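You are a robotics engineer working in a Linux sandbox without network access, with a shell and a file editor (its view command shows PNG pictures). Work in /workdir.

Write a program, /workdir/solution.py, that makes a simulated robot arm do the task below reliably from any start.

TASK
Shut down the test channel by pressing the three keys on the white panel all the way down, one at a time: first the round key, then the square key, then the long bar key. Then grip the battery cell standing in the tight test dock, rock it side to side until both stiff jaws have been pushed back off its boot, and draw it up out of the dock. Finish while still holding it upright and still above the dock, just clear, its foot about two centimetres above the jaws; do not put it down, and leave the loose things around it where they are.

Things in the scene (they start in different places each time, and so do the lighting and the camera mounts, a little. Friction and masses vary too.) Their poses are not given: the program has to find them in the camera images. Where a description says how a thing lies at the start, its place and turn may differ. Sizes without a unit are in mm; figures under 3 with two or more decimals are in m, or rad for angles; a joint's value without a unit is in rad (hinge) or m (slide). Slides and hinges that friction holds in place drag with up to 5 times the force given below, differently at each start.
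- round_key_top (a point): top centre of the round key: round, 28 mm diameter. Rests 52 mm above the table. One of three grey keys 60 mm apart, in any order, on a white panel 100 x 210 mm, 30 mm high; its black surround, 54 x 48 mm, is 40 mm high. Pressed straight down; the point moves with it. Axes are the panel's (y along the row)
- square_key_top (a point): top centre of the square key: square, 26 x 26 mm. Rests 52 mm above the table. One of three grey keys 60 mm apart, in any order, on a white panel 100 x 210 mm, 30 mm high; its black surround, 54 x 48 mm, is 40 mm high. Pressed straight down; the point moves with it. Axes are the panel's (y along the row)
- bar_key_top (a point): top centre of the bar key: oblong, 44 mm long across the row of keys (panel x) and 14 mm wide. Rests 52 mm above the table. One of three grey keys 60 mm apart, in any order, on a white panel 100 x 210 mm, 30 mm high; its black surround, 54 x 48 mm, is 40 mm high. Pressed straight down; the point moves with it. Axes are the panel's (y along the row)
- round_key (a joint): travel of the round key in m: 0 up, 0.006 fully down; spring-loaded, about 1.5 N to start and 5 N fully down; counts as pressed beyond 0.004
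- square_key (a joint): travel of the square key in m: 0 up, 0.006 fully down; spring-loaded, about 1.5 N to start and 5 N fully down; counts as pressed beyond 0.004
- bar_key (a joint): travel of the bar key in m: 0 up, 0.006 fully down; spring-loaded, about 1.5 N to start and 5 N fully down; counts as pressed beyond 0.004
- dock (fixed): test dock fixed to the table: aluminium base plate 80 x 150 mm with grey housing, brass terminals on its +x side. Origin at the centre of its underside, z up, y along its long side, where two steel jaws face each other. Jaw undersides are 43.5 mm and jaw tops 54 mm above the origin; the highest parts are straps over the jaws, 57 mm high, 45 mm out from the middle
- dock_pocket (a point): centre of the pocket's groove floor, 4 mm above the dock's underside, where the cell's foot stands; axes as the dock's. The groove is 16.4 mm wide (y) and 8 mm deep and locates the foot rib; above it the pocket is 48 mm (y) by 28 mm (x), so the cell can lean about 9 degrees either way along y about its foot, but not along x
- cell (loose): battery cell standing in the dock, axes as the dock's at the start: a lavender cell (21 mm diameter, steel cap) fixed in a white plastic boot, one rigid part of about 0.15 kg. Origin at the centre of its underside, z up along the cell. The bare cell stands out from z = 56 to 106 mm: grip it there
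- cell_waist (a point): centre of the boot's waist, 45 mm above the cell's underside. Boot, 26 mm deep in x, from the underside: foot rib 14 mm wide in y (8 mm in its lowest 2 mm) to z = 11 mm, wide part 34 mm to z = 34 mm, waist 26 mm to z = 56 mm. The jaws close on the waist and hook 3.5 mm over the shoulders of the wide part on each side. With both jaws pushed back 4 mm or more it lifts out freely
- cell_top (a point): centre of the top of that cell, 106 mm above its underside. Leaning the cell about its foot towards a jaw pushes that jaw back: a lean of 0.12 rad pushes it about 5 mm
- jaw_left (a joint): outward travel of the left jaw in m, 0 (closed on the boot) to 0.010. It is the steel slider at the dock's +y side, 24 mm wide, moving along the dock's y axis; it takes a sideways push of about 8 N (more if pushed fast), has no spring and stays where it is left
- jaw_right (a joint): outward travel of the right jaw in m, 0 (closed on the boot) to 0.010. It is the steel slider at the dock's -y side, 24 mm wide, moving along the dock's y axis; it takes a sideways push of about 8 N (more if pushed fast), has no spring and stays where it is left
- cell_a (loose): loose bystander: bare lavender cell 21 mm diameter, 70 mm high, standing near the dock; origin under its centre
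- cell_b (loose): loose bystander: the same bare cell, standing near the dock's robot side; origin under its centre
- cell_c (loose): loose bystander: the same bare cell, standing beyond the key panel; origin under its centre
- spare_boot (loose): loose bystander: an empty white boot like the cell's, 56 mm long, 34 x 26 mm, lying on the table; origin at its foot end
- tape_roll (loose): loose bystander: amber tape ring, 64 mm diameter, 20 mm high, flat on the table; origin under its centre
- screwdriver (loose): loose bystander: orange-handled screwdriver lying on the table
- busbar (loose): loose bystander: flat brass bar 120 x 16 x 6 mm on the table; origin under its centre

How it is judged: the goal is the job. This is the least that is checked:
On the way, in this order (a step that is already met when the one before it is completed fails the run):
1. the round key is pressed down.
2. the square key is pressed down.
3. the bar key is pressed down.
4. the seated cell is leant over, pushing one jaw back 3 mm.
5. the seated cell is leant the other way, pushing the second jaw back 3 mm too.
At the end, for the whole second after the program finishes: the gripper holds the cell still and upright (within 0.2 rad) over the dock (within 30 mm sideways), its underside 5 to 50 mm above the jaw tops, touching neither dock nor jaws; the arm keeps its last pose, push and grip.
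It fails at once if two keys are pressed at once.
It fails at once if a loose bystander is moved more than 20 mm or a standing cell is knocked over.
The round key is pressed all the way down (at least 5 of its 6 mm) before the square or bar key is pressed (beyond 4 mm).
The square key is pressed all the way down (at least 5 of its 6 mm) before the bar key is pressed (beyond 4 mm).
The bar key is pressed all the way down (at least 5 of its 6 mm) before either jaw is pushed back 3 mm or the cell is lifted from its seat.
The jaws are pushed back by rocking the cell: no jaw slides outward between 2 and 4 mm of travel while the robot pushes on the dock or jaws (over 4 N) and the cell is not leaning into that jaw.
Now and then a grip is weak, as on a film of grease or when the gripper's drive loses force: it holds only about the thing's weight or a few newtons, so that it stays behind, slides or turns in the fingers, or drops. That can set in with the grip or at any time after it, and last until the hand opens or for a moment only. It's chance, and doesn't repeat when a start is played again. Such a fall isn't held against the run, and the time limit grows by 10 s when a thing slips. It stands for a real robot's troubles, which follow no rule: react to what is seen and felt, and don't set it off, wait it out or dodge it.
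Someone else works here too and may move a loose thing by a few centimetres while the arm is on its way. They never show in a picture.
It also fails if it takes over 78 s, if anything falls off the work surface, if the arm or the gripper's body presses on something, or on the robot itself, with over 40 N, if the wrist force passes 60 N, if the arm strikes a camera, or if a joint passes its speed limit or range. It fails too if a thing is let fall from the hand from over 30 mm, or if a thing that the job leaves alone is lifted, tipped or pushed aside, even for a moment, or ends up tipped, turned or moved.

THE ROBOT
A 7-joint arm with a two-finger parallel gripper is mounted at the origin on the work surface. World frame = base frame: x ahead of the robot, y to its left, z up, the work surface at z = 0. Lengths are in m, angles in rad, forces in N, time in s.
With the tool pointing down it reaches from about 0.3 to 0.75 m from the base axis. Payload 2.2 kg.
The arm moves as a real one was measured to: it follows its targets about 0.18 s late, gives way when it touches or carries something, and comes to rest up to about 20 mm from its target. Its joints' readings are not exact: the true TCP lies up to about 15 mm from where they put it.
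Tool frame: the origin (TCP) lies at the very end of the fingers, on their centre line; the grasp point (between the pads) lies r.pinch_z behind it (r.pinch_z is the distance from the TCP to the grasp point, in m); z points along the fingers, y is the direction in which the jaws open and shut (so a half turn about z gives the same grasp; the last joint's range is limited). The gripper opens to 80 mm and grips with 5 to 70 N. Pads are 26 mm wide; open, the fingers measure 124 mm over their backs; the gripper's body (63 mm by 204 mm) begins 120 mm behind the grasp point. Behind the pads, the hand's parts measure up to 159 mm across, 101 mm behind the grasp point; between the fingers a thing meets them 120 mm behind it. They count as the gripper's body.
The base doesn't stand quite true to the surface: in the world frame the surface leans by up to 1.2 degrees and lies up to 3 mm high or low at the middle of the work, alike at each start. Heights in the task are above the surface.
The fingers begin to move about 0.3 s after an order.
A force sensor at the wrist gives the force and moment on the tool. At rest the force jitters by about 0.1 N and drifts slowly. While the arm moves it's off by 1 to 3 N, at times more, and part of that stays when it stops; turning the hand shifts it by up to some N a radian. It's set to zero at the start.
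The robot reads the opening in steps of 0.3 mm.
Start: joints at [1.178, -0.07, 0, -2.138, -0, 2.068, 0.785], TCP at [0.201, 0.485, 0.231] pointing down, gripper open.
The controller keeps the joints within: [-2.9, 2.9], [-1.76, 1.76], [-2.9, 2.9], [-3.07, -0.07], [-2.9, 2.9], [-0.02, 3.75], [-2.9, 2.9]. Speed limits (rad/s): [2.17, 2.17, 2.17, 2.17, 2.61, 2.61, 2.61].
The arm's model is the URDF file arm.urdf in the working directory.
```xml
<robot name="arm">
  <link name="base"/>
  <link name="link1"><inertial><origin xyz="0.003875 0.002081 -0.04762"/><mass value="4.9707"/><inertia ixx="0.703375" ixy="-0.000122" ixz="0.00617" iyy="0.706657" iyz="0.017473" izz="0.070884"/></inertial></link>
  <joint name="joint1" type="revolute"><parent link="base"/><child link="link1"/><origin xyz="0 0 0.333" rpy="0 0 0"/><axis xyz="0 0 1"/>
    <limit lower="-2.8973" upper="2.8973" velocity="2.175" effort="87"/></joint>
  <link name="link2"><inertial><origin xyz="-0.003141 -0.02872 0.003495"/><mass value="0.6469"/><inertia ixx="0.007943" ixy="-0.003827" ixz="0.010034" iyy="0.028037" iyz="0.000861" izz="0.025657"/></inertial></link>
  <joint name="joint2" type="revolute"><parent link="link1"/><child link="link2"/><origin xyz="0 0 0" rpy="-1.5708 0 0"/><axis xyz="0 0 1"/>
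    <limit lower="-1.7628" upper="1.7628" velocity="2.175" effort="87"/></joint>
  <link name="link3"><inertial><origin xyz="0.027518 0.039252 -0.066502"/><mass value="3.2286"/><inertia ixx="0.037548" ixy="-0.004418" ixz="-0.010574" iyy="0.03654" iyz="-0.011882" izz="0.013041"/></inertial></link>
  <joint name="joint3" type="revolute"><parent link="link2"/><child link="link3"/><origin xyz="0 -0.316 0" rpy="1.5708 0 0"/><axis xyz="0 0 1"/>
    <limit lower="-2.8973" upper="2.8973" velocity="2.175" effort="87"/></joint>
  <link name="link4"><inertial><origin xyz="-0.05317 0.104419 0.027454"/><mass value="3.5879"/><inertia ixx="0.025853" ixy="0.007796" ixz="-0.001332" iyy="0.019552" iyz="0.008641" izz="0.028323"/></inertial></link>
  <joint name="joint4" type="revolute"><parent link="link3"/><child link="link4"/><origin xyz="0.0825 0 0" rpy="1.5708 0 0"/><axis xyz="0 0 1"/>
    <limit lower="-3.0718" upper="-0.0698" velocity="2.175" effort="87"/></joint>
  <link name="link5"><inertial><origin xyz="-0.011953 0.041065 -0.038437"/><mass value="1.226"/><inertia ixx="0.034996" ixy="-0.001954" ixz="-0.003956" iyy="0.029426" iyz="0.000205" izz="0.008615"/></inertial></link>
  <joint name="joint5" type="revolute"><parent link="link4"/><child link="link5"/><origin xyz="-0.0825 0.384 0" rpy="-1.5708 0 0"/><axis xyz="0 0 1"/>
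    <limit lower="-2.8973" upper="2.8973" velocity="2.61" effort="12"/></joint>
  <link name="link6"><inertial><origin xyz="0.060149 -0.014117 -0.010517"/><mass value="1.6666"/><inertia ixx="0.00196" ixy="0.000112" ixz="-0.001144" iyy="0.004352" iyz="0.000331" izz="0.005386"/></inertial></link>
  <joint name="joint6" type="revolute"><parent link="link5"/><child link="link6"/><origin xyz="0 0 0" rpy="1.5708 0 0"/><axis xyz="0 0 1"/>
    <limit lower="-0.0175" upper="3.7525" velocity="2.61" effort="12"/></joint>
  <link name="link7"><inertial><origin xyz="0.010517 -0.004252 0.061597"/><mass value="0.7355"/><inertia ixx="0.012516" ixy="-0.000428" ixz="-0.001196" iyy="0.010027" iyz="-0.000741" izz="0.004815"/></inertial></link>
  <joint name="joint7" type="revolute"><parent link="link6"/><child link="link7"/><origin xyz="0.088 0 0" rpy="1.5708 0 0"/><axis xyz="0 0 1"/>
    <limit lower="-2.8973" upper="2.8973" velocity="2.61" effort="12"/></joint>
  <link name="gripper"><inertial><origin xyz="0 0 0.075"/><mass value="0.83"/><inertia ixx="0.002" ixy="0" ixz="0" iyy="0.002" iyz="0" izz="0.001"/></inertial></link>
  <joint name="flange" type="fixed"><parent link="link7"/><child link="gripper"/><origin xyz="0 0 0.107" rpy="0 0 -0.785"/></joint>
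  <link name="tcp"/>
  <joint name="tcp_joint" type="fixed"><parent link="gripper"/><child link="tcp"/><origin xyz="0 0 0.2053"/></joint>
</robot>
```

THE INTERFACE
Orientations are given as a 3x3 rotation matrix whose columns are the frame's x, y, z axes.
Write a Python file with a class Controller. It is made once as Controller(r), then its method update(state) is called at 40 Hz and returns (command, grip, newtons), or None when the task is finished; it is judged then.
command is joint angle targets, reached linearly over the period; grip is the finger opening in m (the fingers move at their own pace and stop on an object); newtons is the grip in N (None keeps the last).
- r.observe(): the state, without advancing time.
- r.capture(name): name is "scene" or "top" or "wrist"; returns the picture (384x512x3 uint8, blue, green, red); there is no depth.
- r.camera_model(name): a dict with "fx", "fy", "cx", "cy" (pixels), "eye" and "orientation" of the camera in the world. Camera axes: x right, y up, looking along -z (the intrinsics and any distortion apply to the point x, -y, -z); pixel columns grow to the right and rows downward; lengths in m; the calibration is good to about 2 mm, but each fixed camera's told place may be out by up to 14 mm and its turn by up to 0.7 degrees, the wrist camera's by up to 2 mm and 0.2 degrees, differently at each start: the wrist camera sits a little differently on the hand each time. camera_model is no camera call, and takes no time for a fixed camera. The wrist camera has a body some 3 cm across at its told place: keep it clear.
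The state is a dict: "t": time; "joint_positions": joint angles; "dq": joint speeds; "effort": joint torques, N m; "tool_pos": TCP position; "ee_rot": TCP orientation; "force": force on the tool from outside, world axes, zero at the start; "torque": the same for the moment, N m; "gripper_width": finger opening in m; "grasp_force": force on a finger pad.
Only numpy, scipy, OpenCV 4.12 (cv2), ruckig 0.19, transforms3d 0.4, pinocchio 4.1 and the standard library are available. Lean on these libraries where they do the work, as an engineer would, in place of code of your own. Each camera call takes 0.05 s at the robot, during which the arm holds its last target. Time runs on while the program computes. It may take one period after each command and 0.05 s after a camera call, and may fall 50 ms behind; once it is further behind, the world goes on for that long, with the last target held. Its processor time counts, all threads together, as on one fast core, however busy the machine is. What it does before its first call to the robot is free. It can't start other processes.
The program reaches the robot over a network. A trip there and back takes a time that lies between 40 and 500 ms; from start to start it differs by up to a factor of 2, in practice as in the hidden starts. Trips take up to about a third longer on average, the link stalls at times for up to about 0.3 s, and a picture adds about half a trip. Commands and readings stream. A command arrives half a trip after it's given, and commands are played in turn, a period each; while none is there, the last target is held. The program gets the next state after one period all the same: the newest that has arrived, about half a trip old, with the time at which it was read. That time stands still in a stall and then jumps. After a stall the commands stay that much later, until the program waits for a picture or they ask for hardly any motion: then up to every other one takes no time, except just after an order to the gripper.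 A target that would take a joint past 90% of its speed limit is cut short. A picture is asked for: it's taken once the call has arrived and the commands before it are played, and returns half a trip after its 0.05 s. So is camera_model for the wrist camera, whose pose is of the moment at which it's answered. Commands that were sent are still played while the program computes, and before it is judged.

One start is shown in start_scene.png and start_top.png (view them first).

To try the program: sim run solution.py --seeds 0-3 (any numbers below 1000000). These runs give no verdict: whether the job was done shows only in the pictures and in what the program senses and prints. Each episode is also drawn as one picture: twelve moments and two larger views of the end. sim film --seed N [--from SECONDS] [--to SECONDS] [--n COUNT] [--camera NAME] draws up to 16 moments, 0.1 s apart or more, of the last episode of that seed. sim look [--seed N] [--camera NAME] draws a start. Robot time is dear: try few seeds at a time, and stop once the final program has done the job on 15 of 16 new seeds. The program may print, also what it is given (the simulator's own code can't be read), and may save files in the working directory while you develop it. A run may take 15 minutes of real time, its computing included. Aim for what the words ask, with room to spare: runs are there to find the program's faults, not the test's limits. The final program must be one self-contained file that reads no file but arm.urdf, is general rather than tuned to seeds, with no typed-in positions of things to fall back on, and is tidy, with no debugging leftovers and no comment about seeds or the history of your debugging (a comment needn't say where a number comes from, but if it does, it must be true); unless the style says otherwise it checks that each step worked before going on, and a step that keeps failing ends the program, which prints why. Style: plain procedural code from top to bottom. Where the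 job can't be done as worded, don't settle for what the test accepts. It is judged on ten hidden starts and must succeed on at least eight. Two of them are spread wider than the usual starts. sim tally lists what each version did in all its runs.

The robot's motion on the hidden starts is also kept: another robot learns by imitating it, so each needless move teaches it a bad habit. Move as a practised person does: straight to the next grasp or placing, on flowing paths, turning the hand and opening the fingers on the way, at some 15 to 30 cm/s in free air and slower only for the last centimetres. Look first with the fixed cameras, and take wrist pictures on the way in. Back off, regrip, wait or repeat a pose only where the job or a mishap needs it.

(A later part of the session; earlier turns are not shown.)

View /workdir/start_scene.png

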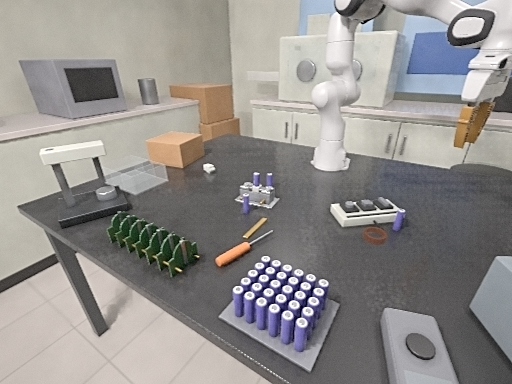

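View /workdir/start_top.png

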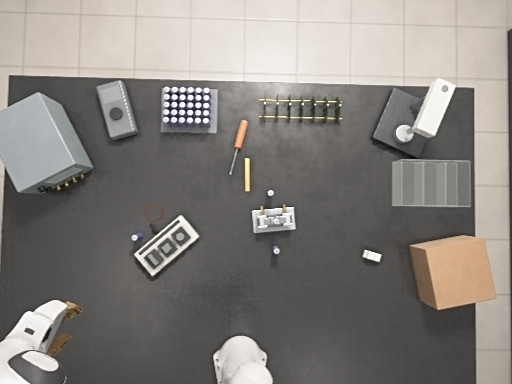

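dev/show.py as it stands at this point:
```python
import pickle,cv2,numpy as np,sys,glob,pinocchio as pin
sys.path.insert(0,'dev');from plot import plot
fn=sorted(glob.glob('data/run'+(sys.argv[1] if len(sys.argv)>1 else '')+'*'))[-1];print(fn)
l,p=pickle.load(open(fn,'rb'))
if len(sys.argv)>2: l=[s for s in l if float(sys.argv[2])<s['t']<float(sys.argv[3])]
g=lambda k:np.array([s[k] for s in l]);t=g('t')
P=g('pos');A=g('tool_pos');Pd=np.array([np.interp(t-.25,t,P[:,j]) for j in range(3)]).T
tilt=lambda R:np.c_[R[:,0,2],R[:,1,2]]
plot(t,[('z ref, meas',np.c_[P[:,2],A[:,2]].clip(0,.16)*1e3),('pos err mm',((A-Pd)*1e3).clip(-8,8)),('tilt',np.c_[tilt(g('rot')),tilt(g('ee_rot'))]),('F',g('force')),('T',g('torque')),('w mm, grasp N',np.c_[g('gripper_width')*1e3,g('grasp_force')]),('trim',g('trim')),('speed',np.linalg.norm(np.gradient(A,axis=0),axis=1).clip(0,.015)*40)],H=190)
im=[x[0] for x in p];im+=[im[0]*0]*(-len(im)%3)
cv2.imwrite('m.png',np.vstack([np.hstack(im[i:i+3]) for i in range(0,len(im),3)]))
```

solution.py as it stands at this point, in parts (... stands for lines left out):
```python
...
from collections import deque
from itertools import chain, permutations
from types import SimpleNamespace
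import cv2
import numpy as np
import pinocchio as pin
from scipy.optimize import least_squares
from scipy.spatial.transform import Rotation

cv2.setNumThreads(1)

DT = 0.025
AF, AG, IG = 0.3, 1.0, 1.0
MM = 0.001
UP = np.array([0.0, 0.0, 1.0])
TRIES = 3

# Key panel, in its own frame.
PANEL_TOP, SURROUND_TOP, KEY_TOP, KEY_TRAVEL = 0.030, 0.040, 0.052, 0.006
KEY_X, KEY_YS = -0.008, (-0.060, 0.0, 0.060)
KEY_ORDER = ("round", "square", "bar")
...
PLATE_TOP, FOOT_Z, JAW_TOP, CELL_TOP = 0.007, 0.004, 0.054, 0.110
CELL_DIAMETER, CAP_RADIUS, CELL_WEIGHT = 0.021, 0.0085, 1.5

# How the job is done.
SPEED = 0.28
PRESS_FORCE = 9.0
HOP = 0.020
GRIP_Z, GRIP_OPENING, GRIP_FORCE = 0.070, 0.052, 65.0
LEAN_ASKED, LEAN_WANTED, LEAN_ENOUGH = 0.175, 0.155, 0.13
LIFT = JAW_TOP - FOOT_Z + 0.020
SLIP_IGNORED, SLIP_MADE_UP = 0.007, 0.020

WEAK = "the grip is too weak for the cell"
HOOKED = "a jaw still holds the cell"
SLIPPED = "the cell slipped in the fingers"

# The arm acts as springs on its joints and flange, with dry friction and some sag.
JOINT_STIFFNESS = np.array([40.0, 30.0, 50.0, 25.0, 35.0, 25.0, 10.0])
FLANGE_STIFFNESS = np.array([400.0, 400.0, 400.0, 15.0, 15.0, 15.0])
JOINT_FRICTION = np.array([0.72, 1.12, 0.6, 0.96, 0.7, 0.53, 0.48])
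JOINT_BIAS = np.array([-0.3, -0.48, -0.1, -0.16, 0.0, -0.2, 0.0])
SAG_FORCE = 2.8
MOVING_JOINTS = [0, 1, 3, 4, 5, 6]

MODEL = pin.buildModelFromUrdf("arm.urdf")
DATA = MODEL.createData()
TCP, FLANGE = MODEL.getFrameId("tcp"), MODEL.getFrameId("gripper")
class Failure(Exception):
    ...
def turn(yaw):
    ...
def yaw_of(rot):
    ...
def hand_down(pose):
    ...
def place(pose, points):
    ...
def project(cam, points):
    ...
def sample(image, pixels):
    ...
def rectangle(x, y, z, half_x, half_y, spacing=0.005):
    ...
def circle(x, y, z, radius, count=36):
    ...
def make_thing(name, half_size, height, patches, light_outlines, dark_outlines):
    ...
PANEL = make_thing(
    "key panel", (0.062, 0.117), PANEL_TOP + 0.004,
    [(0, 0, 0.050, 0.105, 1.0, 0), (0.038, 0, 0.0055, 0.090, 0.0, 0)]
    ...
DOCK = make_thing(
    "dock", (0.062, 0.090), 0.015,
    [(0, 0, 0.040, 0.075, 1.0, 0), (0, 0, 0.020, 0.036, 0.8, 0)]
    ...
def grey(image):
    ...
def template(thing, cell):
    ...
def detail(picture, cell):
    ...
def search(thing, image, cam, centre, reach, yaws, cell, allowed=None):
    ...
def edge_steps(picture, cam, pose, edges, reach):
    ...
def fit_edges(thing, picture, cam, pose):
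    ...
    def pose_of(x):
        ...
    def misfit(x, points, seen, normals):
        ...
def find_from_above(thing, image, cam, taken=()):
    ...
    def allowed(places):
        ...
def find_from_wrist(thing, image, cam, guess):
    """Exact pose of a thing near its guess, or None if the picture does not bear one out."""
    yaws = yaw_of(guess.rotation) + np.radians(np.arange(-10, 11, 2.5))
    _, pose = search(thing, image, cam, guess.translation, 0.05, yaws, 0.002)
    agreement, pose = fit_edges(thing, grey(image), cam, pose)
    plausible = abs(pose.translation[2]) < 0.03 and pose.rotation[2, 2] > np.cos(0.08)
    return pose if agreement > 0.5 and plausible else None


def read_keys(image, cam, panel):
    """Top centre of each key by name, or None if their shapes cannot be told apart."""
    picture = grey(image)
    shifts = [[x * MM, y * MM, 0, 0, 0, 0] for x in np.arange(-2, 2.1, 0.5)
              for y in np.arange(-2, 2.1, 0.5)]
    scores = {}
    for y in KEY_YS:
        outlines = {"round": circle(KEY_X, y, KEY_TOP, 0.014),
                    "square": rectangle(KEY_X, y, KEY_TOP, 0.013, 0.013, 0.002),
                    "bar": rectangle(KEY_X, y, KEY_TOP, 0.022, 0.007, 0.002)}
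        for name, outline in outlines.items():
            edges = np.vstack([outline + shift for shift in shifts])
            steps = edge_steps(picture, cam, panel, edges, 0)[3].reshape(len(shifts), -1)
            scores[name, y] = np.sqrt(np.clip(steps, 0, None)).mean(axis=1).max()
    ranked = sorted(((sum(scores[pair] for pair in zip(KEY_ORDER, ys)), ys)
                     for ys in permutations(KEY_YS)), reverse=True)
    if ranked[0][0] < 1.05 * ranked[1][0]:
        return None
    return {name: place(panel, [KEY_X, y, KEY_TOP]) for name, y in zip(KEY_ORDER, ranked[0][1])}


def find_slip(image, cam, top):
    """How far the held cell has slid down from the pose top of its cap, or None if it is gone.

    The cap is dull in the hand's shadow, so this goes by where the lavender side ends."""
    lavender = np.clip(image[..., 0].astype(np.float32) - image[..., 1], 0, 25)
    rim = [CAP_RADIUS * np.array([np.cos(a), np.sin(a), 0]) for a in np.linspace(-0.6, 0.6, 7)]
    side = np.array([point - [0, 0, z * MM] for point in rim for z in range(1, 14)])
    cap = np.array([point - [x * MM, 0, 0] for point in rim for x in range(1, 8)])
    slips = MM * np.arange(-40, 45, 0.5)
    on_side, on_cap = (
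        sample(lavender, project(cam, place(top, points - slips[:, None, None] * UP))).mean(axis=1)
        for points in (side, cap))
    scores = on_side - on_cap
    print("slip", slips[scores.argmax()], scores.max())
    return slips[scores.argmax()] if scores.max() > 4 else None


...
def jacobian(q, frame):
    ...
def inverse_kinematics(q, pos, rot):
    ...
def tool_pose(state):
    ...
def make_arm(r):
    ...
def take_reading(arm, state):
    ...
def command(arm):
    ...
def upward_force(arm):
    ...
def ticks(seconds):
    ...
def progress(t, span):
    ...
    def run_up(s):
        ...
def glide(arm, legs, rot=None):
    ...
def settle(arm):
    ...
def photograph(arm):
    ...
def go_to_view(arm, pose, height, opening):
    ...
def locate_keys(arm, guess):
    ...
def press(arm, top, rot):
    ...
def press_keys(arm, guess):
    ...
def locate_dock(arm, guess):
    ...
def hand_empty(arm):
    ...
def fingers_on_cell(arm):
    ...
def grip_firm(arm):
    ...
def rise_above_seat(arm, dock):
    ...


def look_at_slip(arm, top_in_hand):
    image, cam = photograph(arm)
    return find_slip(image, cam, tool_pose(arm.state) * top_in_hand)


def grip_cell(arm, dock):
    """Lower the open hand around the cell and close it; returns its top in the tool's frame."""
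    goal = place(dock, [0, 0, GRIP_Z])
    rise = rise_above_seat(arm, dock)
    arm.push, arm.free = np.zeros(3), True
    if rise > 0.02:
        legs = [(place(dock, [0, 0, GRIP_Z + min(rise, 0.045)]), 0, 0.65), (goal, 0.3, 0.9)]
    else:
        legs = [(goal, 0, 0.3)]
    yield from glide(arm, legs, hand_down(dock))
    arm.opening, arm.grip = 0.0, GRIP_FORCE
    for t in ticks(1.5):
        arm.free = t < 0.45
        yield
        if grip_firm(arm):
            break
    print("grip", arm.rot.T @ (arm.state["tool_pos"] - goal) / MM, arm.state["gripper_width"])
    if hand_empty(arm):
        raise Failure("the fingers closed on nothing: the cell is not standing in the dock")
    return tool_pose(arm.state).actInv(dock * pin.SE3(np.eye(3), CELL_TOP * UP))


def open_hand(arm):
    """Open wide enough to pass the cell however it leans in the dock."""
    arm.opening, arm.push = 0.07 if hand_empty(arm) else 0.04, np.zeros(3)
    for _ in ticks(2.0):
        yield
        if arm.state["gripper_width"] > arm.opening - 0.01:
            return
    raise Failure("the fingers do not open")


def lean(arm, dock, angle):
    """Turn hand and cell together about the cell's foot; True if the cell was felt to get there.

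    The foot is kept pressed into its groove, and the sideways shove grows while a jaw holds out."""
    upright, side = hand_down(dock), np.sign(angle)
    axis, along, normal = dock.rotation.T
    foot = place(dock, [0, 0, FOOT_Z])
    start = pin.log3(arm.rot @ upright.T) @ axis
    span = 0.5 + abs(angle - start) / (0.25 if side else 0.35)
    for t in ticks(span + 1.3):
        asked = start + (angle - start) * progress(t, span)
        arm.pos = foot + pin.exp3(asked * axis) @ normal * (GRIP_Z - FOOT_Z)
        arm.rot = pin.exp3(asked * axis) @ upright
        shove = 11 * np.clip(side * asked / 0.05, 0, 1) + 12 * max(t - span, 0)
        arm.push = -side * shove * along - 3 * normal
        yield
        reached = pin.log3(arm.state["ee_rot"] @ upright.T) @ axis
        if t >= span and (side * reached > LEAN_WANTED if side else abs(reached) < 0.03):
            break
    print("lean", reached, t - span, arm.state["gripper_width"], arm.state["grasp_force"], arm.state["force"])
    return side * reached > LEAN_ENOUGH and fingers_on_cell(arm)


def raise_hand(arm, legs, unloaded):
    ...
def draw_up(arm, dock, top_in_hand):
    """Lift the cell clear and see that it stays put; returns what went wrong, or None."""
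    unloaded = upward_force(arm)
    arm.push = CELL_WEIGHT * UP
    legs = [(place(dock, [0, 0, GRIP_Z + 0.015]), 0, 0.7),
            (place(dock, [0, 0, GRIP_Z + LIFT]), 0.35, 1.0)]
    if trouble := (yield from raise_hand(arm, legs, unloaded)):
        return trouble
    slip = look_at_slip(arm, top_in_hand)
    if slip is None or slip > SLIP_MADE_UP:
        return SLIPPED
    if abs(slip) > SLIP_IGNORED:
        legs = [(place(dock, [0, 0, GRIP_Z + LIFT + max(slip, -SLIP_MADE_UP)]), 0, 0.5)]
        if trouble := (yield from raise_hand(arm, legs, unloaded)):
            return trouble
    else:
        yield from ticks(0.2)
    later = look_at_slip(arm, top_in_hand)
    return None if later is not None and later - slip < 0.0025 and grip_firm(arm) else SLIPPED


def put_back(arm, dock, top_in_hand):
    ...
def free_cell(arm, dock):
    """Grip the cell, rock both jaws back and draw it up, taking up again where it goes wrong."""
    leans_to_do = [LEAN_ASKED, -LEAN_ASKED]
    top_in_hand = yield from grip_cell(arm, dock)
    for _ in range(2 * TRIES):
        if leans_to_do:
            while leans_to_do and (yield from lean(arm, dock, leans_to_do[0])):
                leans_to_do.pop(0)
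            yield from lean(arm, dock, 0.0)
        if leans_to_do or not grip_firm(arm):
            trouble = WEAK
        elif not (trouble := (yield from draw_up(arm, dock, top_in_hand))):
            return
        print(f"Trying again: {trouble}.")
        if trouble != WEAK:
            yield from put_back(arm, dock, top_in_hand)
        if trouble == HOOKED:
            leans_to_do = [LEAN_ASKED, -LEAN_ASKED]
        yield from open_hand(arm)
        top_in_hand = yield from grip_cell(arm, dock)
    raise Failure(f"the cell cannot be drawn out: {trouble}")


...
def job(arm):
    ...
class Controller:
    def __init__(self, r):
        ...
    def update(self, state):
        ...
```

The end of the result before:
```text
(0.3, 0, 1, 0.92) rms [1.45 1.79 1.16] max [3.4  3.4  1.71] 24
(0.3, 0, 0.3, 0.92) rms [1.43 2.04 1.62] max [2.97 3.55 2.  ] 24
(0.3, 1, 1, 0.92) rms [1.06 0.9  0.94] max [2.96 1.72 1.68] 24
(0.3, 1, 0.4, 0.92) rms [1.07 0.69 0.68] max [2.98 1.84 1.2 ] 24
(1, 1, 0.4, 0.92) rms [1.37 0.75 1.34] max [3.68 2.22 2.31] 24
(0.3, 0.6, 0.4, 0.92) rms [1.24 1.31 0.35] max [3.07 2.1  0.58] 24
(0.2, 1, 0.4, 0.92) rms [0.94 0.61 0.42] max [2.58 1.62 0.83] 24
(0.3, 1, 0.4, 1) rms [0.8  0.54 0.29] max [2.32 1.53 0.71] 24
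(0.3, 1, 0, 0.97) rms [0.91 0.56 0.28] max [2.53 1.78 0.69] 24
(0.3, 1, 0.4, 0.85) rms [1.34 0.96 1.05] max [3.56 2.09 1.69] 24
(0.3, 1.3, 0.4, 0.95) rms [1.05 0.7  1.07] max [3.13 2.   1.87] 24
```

```bash
cd /workdir; python3 - <<'E'
s=open('solution.py').read()
def rep(a,b):
    global s
    assert s.count(a)==1,(a,s.count(a));s=s.replace(a,b)
rep("AF, AG, IG = 0.3, 1.0, 1.0\n","");rep("AF *","0.25 *");rep("AG * ","");rep("IG * DT","0.5 * DT")
rep("[0.72, 1.12, 0.6, 0.96, 0.7, 0.53, 0.48]","[0.75, 1.18, 0.6, 1.0, 0.72, 0.55, 0.5]")
open('solution.py','w').write(s)
E
(cat solution.py; sed 's/=MODE/="drop"/' dev/emu.py; cat dev/logger.py) > dev/run.py; sim run dev/run.py --seeds 7-8
```

```text
seed 7: ran (28.45 s, 0.61 s of it while the program computed)
  peaks (forces smoothed over 0.04 s; joint_speed as a share of its limit): {'wrist_N': 11.15, 'joint_speed': 0.26}
  printed:
    press [-1.5 -0.9  2.7] 0.4
    press [-0.3  0.9  0.2] 0.25
    press [-1.3 -0.3  1.5] 0.375
    grip [-0.4141 -1.5628 -0.2349] 0.017751000000000003
    lean 0.1643332261618913 4.440892098500626e-16 0.017751000000000003 64.9975124001503 [1.5334 8.4585 3.0383]
    lean -0.15601473381674552 2.220446049250313e-16 0.017751000000000003 64.98888283967972 [ -2.6856 -10.5694   5.0155]
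    lean -0.022605730529304414 0.0 0.017751000000000003 64.98327791690826 [ 0.0238 -1.7686  2.2595]
    lift [-0.2818  0.5138 -1.8358]
    slip -0.0055 21.695374
    slip -0.0055 21.685198
    Trying again: the cell slipped in the fingers.
    grip [-0.6041 -0.7636  0.3582] 0.018042000000000002
    lift [-0.3754  0.2074 -1.8838]
    slip -0.014 22.533588
    lift [-0.2649  0.7121 -0.3373]
    slip -0.014 22.515717
    Done: the keys are pressed and the cell is held above the dock.
    data/run007_104.pkl
seed 8: ran (29.35 s, 0.57 s of it while the program computed)
  peaks (forces smoothed over 0.04 s; joint_speed as a share of its limit): {'wrist_N': 10.84, 'joint_speed': 0.45}
  printed:
    press [-2.2  2.4  1.5] 0.2
    press [-1.2  0.9  1.7] 0.45
    press [-1.6  0.5  1.5] 0.45
    grip [-0.3198 -1.2901 -0.0939] 0.017751000000000003
    lean 0.15632867774128245 0.0 0.017751000000000003 26.20396301150322 [-4.9547 12.411   2.674 ]
    lean -0.15788713359348183 0.050000000000000266 0.017751000000000003 26.20266068726778 [ 1.5391 -5.6491  2.8564]
    lean -0.02418442153317893 0.0 0.017751000000000003 26.202930584549904 [-0.776   3.0796  1.5806]
    Trying again: the grip is too weak for the cell.
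    grip [ 0.3443 -0.1505  0.599 ] 0.016587
    lift [-0.4265 -0.0787 -1.4649]
    slip 0.0015 20.275665
    slip 0.0015 20.13267
    Trying again: the cell slipped in the fingers.
    grip [-0.5963 -0.7419  0.0891] 0.016587
    lift [-0.4301 -0.2227 -2.1976]
    slip -0.0055 21.946272
    slip -0.0055 22.044079
    Done: the keys are pressed and the cell is held above the dock.
    data/run008_602.pkl
seed 7 drawn, picture: /workdir/pics/film_11_7.png
seed 8 drawn, picture: /workdir/pics/film_11_8.png
2 run
```

```bash
cd /workdir; python3 dev/show.py 007 12 30; python3 -c "
import pickle,cv2,numpy as np,glob
R=[]
for r in ('007','008'):
  l,p=pickle.load(open(glob.glob(f'data/run{r}*')[0],'rb'))
  z=lambda i:cv2.resize(p[i][0][135:295,185:355],None,fx=3,fy=3,interpolation=cv2.INTER_CUBIC)
  R.append(np.hstack([z(2),z(4),z(-1)]))
cv2.imwrite('m.png',np.vstack(R))"
```

View /workdir/m.png

View /workdir/m2.png

```text
data/run007_104.pkl
```

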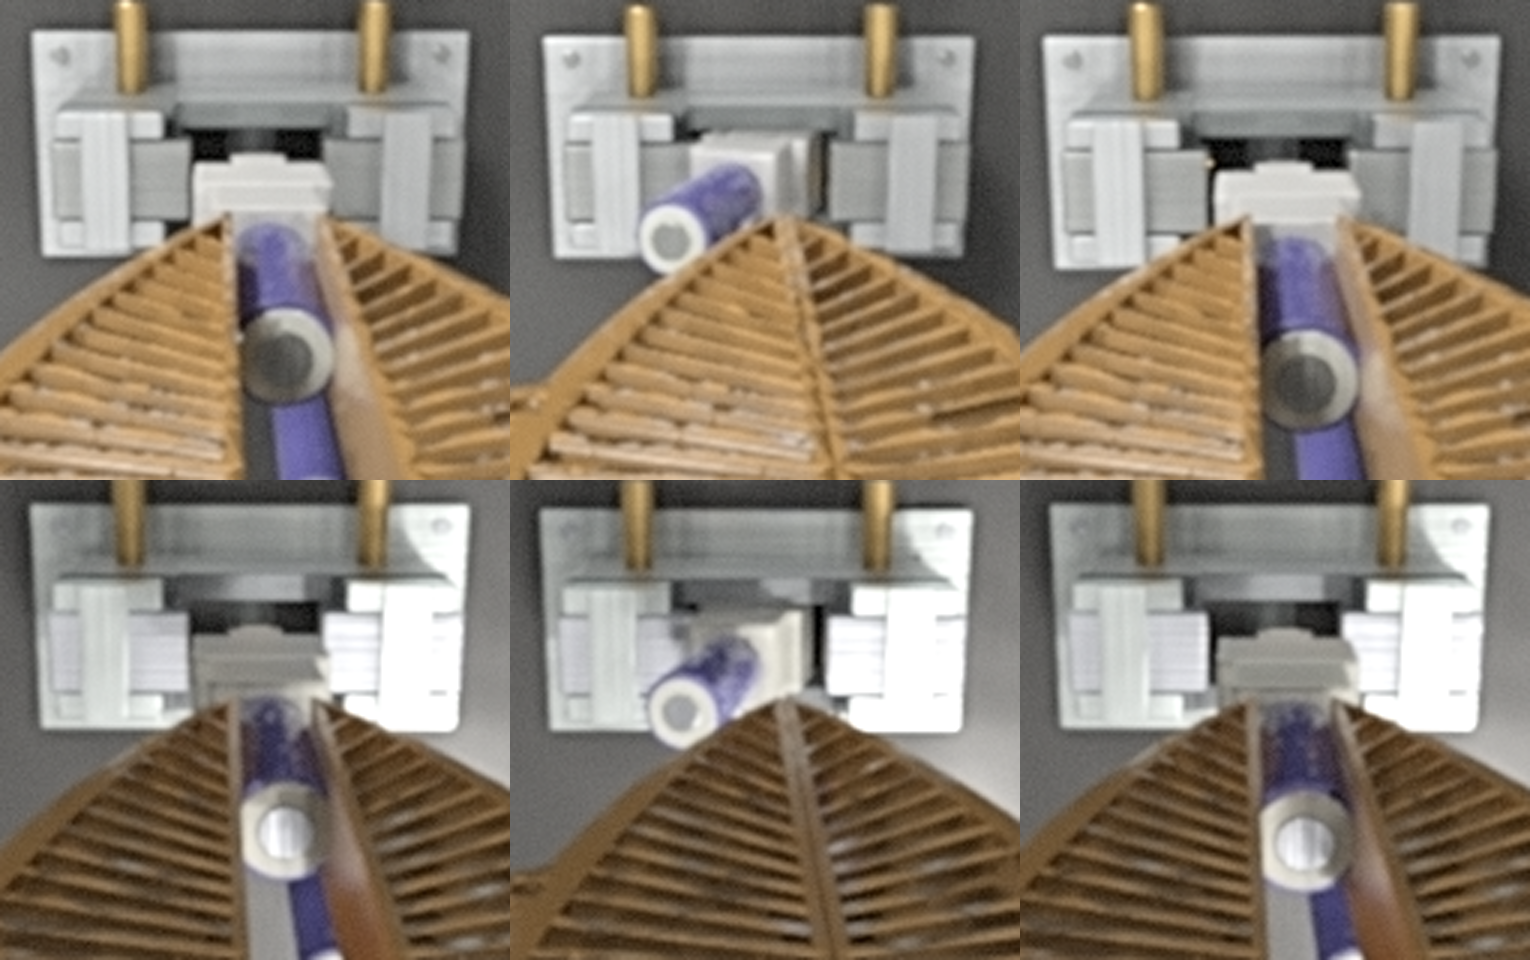

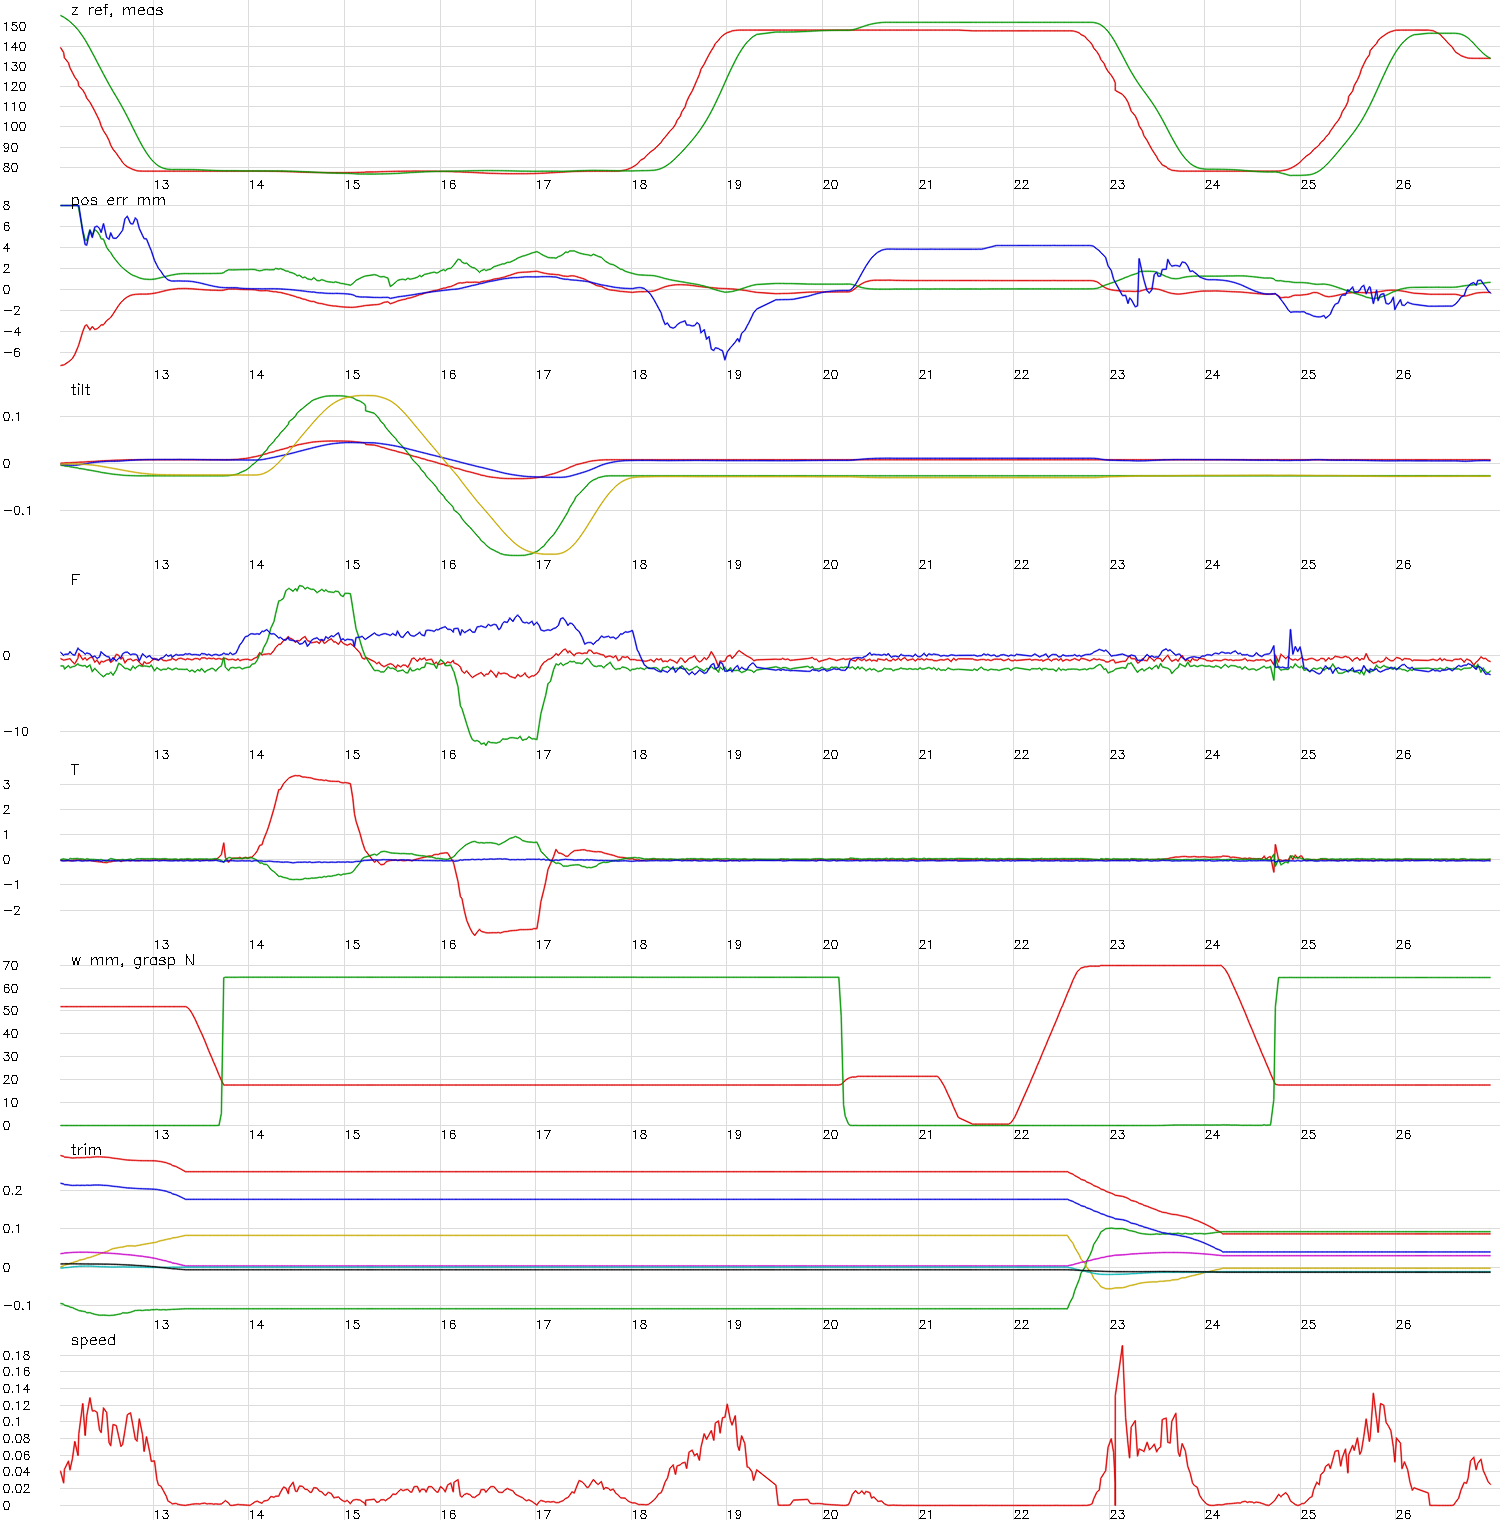

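```bash
cd /workdir; python3 - <<'E'
s=open('solution.py').read()
def rep(a,b):
    global s
    assert s.count(a)==1,(a,s.count(a));s=s.replace(a,b)
rep('''def find_slip(''','''def find_fallen_top(image, cam, dock):
    """Sideways offset of the top of a cell that leans in the dock, or None if it is not there."""
    shifts = MM * np.array([[x, y, z, 0, 0, 0] for x in range(-8, 9) for y in range(-48, 49)
                            for z in (-4, 10)])
    edges = (shifts[:, None] + circle(0, 0, CELL_TOP, CAP_RADIUS, 9)).reshape(-1, 6)
    steps = edge_steps(grey(image), cam, dock, edges, 0)[3].reshape(len(shifts), -1)
    scores = np.clip(steps, -0.1, 0.1).mean(axis=1)
    print("top", shifts[scores.argmax()], scores.max())
    return shifts[scores.argmax(), 1] if scores.max() > 0.05 else None


def find_slip(''')
rep('''def grip_cell(arm, dock):
    """Lower the open hand around the cell and close it; returns its top in the tool's frame."""
''','''def grip_cell(arm, dock, offset=0.0):
    """Lower the open hand around the cell and close it; returns its top in the tool's frame.

    A cell whose top leans off to one side is passed on that side and swept upright."""
''')
rep('''        legs = [(place(dock, [0, 0, GRIP_Z + min(rise, 0.045)]), 0, 0.65), (goal, 0.3, 0.9)]
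''','''        legs = [(place(dock, [0, offset / 2, GRIP_Z + min(rise, 0.05)]), 0, 0.65),
                (place(dock, [0, offset / 2, GRIP_Z]), 0.3, 0.9)]
        if offset:
            legs.append((goal, 1.0, 0.6))
''')
rep('''def open_hand(arm):
    """Open wide enough to pass the cell however it leans in the dock."""
    arm.opening, arm.push = 0.07 if hand_empty(arm) else 0.04, np.zeros(3)
    for _ in ticks(2.0):
        yield
        if arm.state["gripper_width"] > arm.opening - 0.01:
            return
    raise Failure("the fingers do not open")
''','''def open_hand(arm, opening):
    arm.opening, arm.push = opening, np.zeros(3)
    for _ in ticks(2.0):
        yield
        if arm.state["gripper_width"] > opening - 0.01:
            return
    raise Failure("the fingers do not open")


def grip_again(arm, dock):
    """Take a new grip on the cell, looking for it first if it has left the fingers."""
    if not hand_empty(arm):
        yield from open_hand(arm, 0.04)
        return (yield from grip_cell(arm, dock))
    yield from glide(arm, [(place(dock, [0, 0, GRIP_Z + LIFT]), 0, 0.4)])
    yield from open_hand(arm, 0.08)
    offset = find_fallen_top(*photograph(arm), dock)
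    if offset is None:
        raise Failure("the cell has fallen and is not standing in the dock")
    return (yield from grip_cell(arm, dock, offset))
''')
rep('''        yield from open_hand(arm)
        top_in_hand = yield from grip_cell(arm, dock)
''','''        top_in_hand = yield from grip_again(arm, dock)
''')
rep('''    if abs(slip) > SLIP_IGNORED:
        legs = [(place(dock, [0, 0, GRIP_Z + LIFT + max(slip, -SLIP_MADE_UP)]), 0, 0.5)]
''','''    correction = slip - np.clip(slip, *SLIP_UNSURE)
    if abs(correction) > 0.005:
        legs = [(place(dock, [0, 0, GRIP_Z + LIFT + correction]), 0, 0.5)]
''')
rep("SLIP_IGNORED, SLIP_MADE_UP = 0.007, 0.020","SLIP_UNSURE = (-0.010, 0.002)  # a slight shift across the pads looks like this much slip\nSLIP_MADE_UP = 0.020  # beyond this, too little of the cell is left in the fingers")
rep('''        yield
        reached = pin.log3''','''        yield
        if side and not fingers_on_cell(arm):
            return False
        reached = pin.log3''')
rep("LEAN_ENOUGH and fingers_on_cell(arm)","LEAN_ENOUGH")
rep("    if ranked[0][0] <","    print('keys', [round(float(a),2) for a,_ in ranked[:2]], ranked[0][1])\n    if ranked[0][0] <")
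rep("    plausible =","    print('agree',agreement)\n    plausible =")
open('solution.py','w').write(s)
E
cat > dev/a8.py <<'E'
import sys,pickle,glob,time;sys.path.insert(0,'.')
from solution import *
np.set_printoptions(precision=3,suppress=True,linewidth=170)
for f in sorted(glob.glob('data/run'+sys.argv[1]+'*')):
    l,p=pickle.load(open(f,'rb'));print(f)
    G=lambda st:pin.SE3(turn(yaw_of(st['ee_rot'])),(st['tool_pos']+.025*st['ee_rot'][:,0])*[1,1,0])
    pa=find_from_wrist(PANEL,*p[0][:2],G(p[0][2]));read_keys(*p[0][:2],pa)
    d=find_from_wrist(DOCK,*p[1][:2],G(p[1][2]))
    t=time.process_time();find_fallen_top(*p[1][:2],d)
    for x in p[2:]:
        if x[2]['gripper_width']<.005: find_fallen_top(*x[:2],d)
print(time.process_time()-t)
E
python3 dev/a8.py 00 | paste -s | sed 's/data/\ndata/g'
```

```text

data/run000_700.pkl	agree 0.9444444444444444	keys [1.28, 0.97] (0.0, -0.06, 0.06)	agree 0.9733333333333334	top [-0.001  0.    -0.004  0.     0.     0.   ] 0.1	
data/run001_899.pkl	agree 1.0	keys [1.13, 0.88] (-0.06, 0.0, 0.06)	agree 0.9733333333333334	top [-0.001  0.    -0.004  0.     0.     0.   ] 0.1	
data/run002_079.pkl	agree 0.9907407407407407	keys [1.18, 0.92] (0.06, 0.0, -0.06)	agree 0.9733333333333334	top [-0.001  0.    -0.004  0.     0.     0.   ] 0.09726307	
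data/run003_083.pkl	agree 0.9722222222222222	keys [1.35, 1.07] (-0.06, 0.06, 0.0)	agree 0.96	top [-0.001  0.    -0.004  0.     0.     0.   ] 0.1	
data/run004_696.pkl	agree 0.9212962962962963	keys [1.34, 1.04] (-0.06, 0.0, 0.06)	agree 0.96	top [-0.001  0.    -0.004  0.     0.     0.   ] 0.1	
data/run005_577.pkl	agree 0.9907407407407407	keys [1.39, 1.07] (0.06, -0.06, 0.0)	agree 0.9733333333333334	top [-0.001  0.    -0.004  0.     0.     0.   ] 0.09437125	
data/run006_727.pkl	agree 0.9675925925925926	keys [1.2, 0.93] (0.06, 0.0, -0.06)	agree 0.9666666666666667	top [-0.001  0.    -0.004  0.     0.     0.   ] 0.099021316	
data/run007_104.pkl	agree 0.9583333333333334	keys [1.28, 1.03] (-0.06, 0.06, 0.0)	agree 0.9533333333333334	top [-0.001 -0.001 -0.004  0.     0.     0.   ] 0.1	top [-0.004  0.025 -0.004  0.     0.     0.   ] 0.1	
data/run008_602.pkl	agree 0.9259259259259259	keys [1.41, 1.1] (0.06, 0.0, -0.06)	agree 0.9733333333333334	top [-0.001  0.    -0.004  0.     0.     0.   ] 0.09626481	top [-0.002  0.021 -0.004  0.     0.     0.   ] 0.0996247	0.02770406000000003
```

```bash
cd /workdir; (cat solution.py; sed 's/=MODE/="drop"/' dev/emu.py; cat dev/logger.py) > dev/run.py; sim run dev/run.py --seeds 24;  cat solution.py dev/logger.py > dev/run.py; sim run dev/run.py --seeds 58-61
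```

```text
seed 24: ran (30.0 s, 0.62 s of it while the program computed)
  peaks (forces smoothed over 0.04 s; joint_speed as a share of its limit): {'wrist_N': 11.81, 'joint_speed': 0.25}
  printed:
    agree 0.9537037037037037
    keys [1.34, 1.02] (0.0, -0.06, 0.06)
    press [-2.6  0.   1.1] 0.25
    press [-1.9 -0.9  2. ] 0.47500000000000003
    press [-1.2  0.5  0.5] 0.5750000000000001
    agree 0.9266666666666666
    grip [ 0.2876 -1.5136 -0.2489] 0.017751000000000003
    lean 0.16241508347869868 4.440892098500626e-16 0.017751000000000003 65.01242458820343 [ 0.2136 11.3299  3.3427]
    lean -0.1629577559809377 4.440892098500626e-16 0.017751000000000003 65.00515133142471 [ 1.7271 -8.5351  3.6901]
    lean -0.015394338178709294 2.220446049250313e-16 0.017751000000000003 64.99989598989487 [1.2458 1.125  2.1624]
    lift [-0.0382  0.4656 -0.1546]
    slip -0.0015 9.346431
    slip -0.0015 9.00539
    Trying again: the cell slipped in the fingers.
    top [-0.002  0.001 -0.004  0.     0.     0.   ] 0.1
    grip [-0.5941 -0.5741  0.4878] 0.017751000000000003
    lift [-0.0066  0.1854 -0.5359]
    slip -0.0035 10.092979
    slip -0.0035 10.647948
    Done: the keys are pressed and the cell is held above the dock.
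    data/run009_009.pkl
seed 24 drawn, picture: /workdir/pics/film_12_24.png
1 run
seed 58: ran (22.49 s, 0.92 s of it while the program computed)
  peaks (forces smoothed over 0.04 s; joint_speed as a share of its limit): {'wrist_N': 11.77, 'joint_speed': 0.26}
  printed:
    agree 0.9953703703703703
    keys [1.14, 0.9] (0.06, 0.0, -0.06)
    press [-2.1  1.5  0.4] 0.35000000000000003
    press [-1.6 -0.   1. ] 0.625
    press [-1.9 -0.4  1.4] 0.625
    agree 0.96
    grip [-0.1843 -1.8549 -0.2434] 0.017751000000000003
    lean 0.1597559785328614 0.050000000000000266 0.017751000000000003 65.00381380319595 [-1.0352 12.8134  2.541 ]
    lean -0.15855056169487766 0.07500000000000062 0.017751000000000003 64.99990046024323 [-6.9775 -7.4622  5.5715]
    lean -0.02957962206310143 0.07499999999999996 0.017751000000000003 64.99731570482254 [-3.7897  2.1617  3.2468]
    lift [-0.2665  0.7956 -2.4068]
    slip -0.0055 17.242643
    slip -0.005 17.14657
    Done: the keys are pressed and the cell is held above the dock.
    data/run012_041.pkl
seed 59: ran (20.08 s, 0.89 s of it while the program computed)
  peaks (forces smoothed over 0.04 s; joint_speed as a share of its limit): {'wrist_N': 11.4, 'joint_speed': 0.28}
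  printed:
    agree 0.9953703703703703
    keys [1.36, 1.03] (0.06, 0.0, -0.06)
    press [-1.7  2.1  1.2] 0.225
    press [-1.3  0.7  0.9] 0.45
    press [-1.5  0.3  0.4] 0.42500000000000004
    agree 0.9733333333333334
    grip [-0.4583 -1.042  -0.0999] 0.017751000000000003
    lean 0.16247294544465216 2.220446049250313e-16 0.017751000000000003 64.86741721630096 [1.354  7.7594 3.7813]
    lean -0.16094279195662528 2.220446049250313e-16 0.017751000000000003 64.88617658615112 [ -0.0008 -12.7152   3.8403]
    lean -0.016441449803234066 0.0 0.017751000000000003 64.87427920103073 [ 1.3859 -3.0725  2.6347]
    lift [ 0.0356  0.3066 -1.109 ]
    slip -0.003 23.541534
    slip -0.003 23.580633
    Done: the keys are pressed and the cell is held above the dock.
    data/run011_978.pkl
seed 60: ran (24.51 s, 0.96 s of it while the program computed)
  peaks (forces smoothed over 0.04 s; joint_speed as a share of its limit): {'wrist_N': 10.83, 'joint_speed': 0.4}
  printed:
    agree 0.9444444444444444
    keys [1.39, 1.09] (-0.06, 0.06, 0.0)
    press [-0.6  0.8  0.7] 0.375
    press [-0.8  2.8  0.2] 0.17500000000000002
    press [-0.8  0.7  0.4] 0.4
    agree 0.92
    grip [ 0.5833 -2.222   0.1417] 0.017751000000000003
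    lean 0.15559529245449483 0.02499999999999991 0.020952000000000002 6.017077993601561 [-5.4539  7.655   1.8063]
    lean 0.028367297409780945 0.03319642857142879 0.019497 6.014894880645443 [-1.8912 -0.0661  0.3352]
    Trying again: the grip is too weak for the cell.
    grip [ 0.8285 -1.3703 -0.2713] 0.017169
    lean -0.15625117014018317 0.050000000000000044 0.015423000000000001 64.97029781341553 [ 3.0259 -7.1056  5.9166]
    lean -0.02089230870002279 0.02499999999999991 0.015423000000000001 64.96275097131729 [-0.9859 -0.5636  2.8504]
    lift [-0.1752 -0.1277 -0.779 ]
    slip 0.007 17.843077
    slip 0.007 17.86419
    Done: the keys are pressed and the cell is held above the dock.
    data/run013_854.pkl
seed 61: ran (20.92 s, 0.84 s of it while the program computed)
  peaks (forces smoothed over 0.04 s; joint_speed as a share of its limit): {'wrist_N': 11.04, 'joint_speed': 0.24}
  printed:
    agree 0.9907407407407407
    keys [1.17, 0.92] (0.06, -0.06, 0.0)
    press [-1.6  1.3 -0.8] 0.125
    press [-1.4 -0.9  0.8] 0.42500000000000004
    press [-1.3 -0.   0.1] 0.325
    agree 0.9733333333333334
    grip [ 0.0968 -1.2301 -0.577 ] 0.017751000000000003
    lean 0.1604656622129825 0.0 0.017751000000000003 64.98850554227829 [-1.8537  7.7777  2.0474]
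    lean -0.15931630691823095 2.220446049250313e-16 0.017751000000000003 64.98369008302689 [  2.2274 -11.5585   3.8053]
    lean -0.028788307705170952 0.07499999999999996 0.017751000000000003 64.97852593660355 [ 0.5441 -2.4701  2.8827]
    lift [-0.3858  0.1745 -1.6253]
    slip -0.0015 23.829168
    slip -0.0015 23.793531
    Done: the keys are pressed and the cell is held above the dock.
    data/run010_189.pkl
seed 58 drawn, picture: /workdir/pics/film_16_58.png
seed 59 drawn, picture: /workdir/pics/film_16_59.png
seed 60 drawn, picture: /workdir/pics/film_16_60.png
seed 61 drawn, picture: /workdir/pics/film_16_61.png
4 run
```

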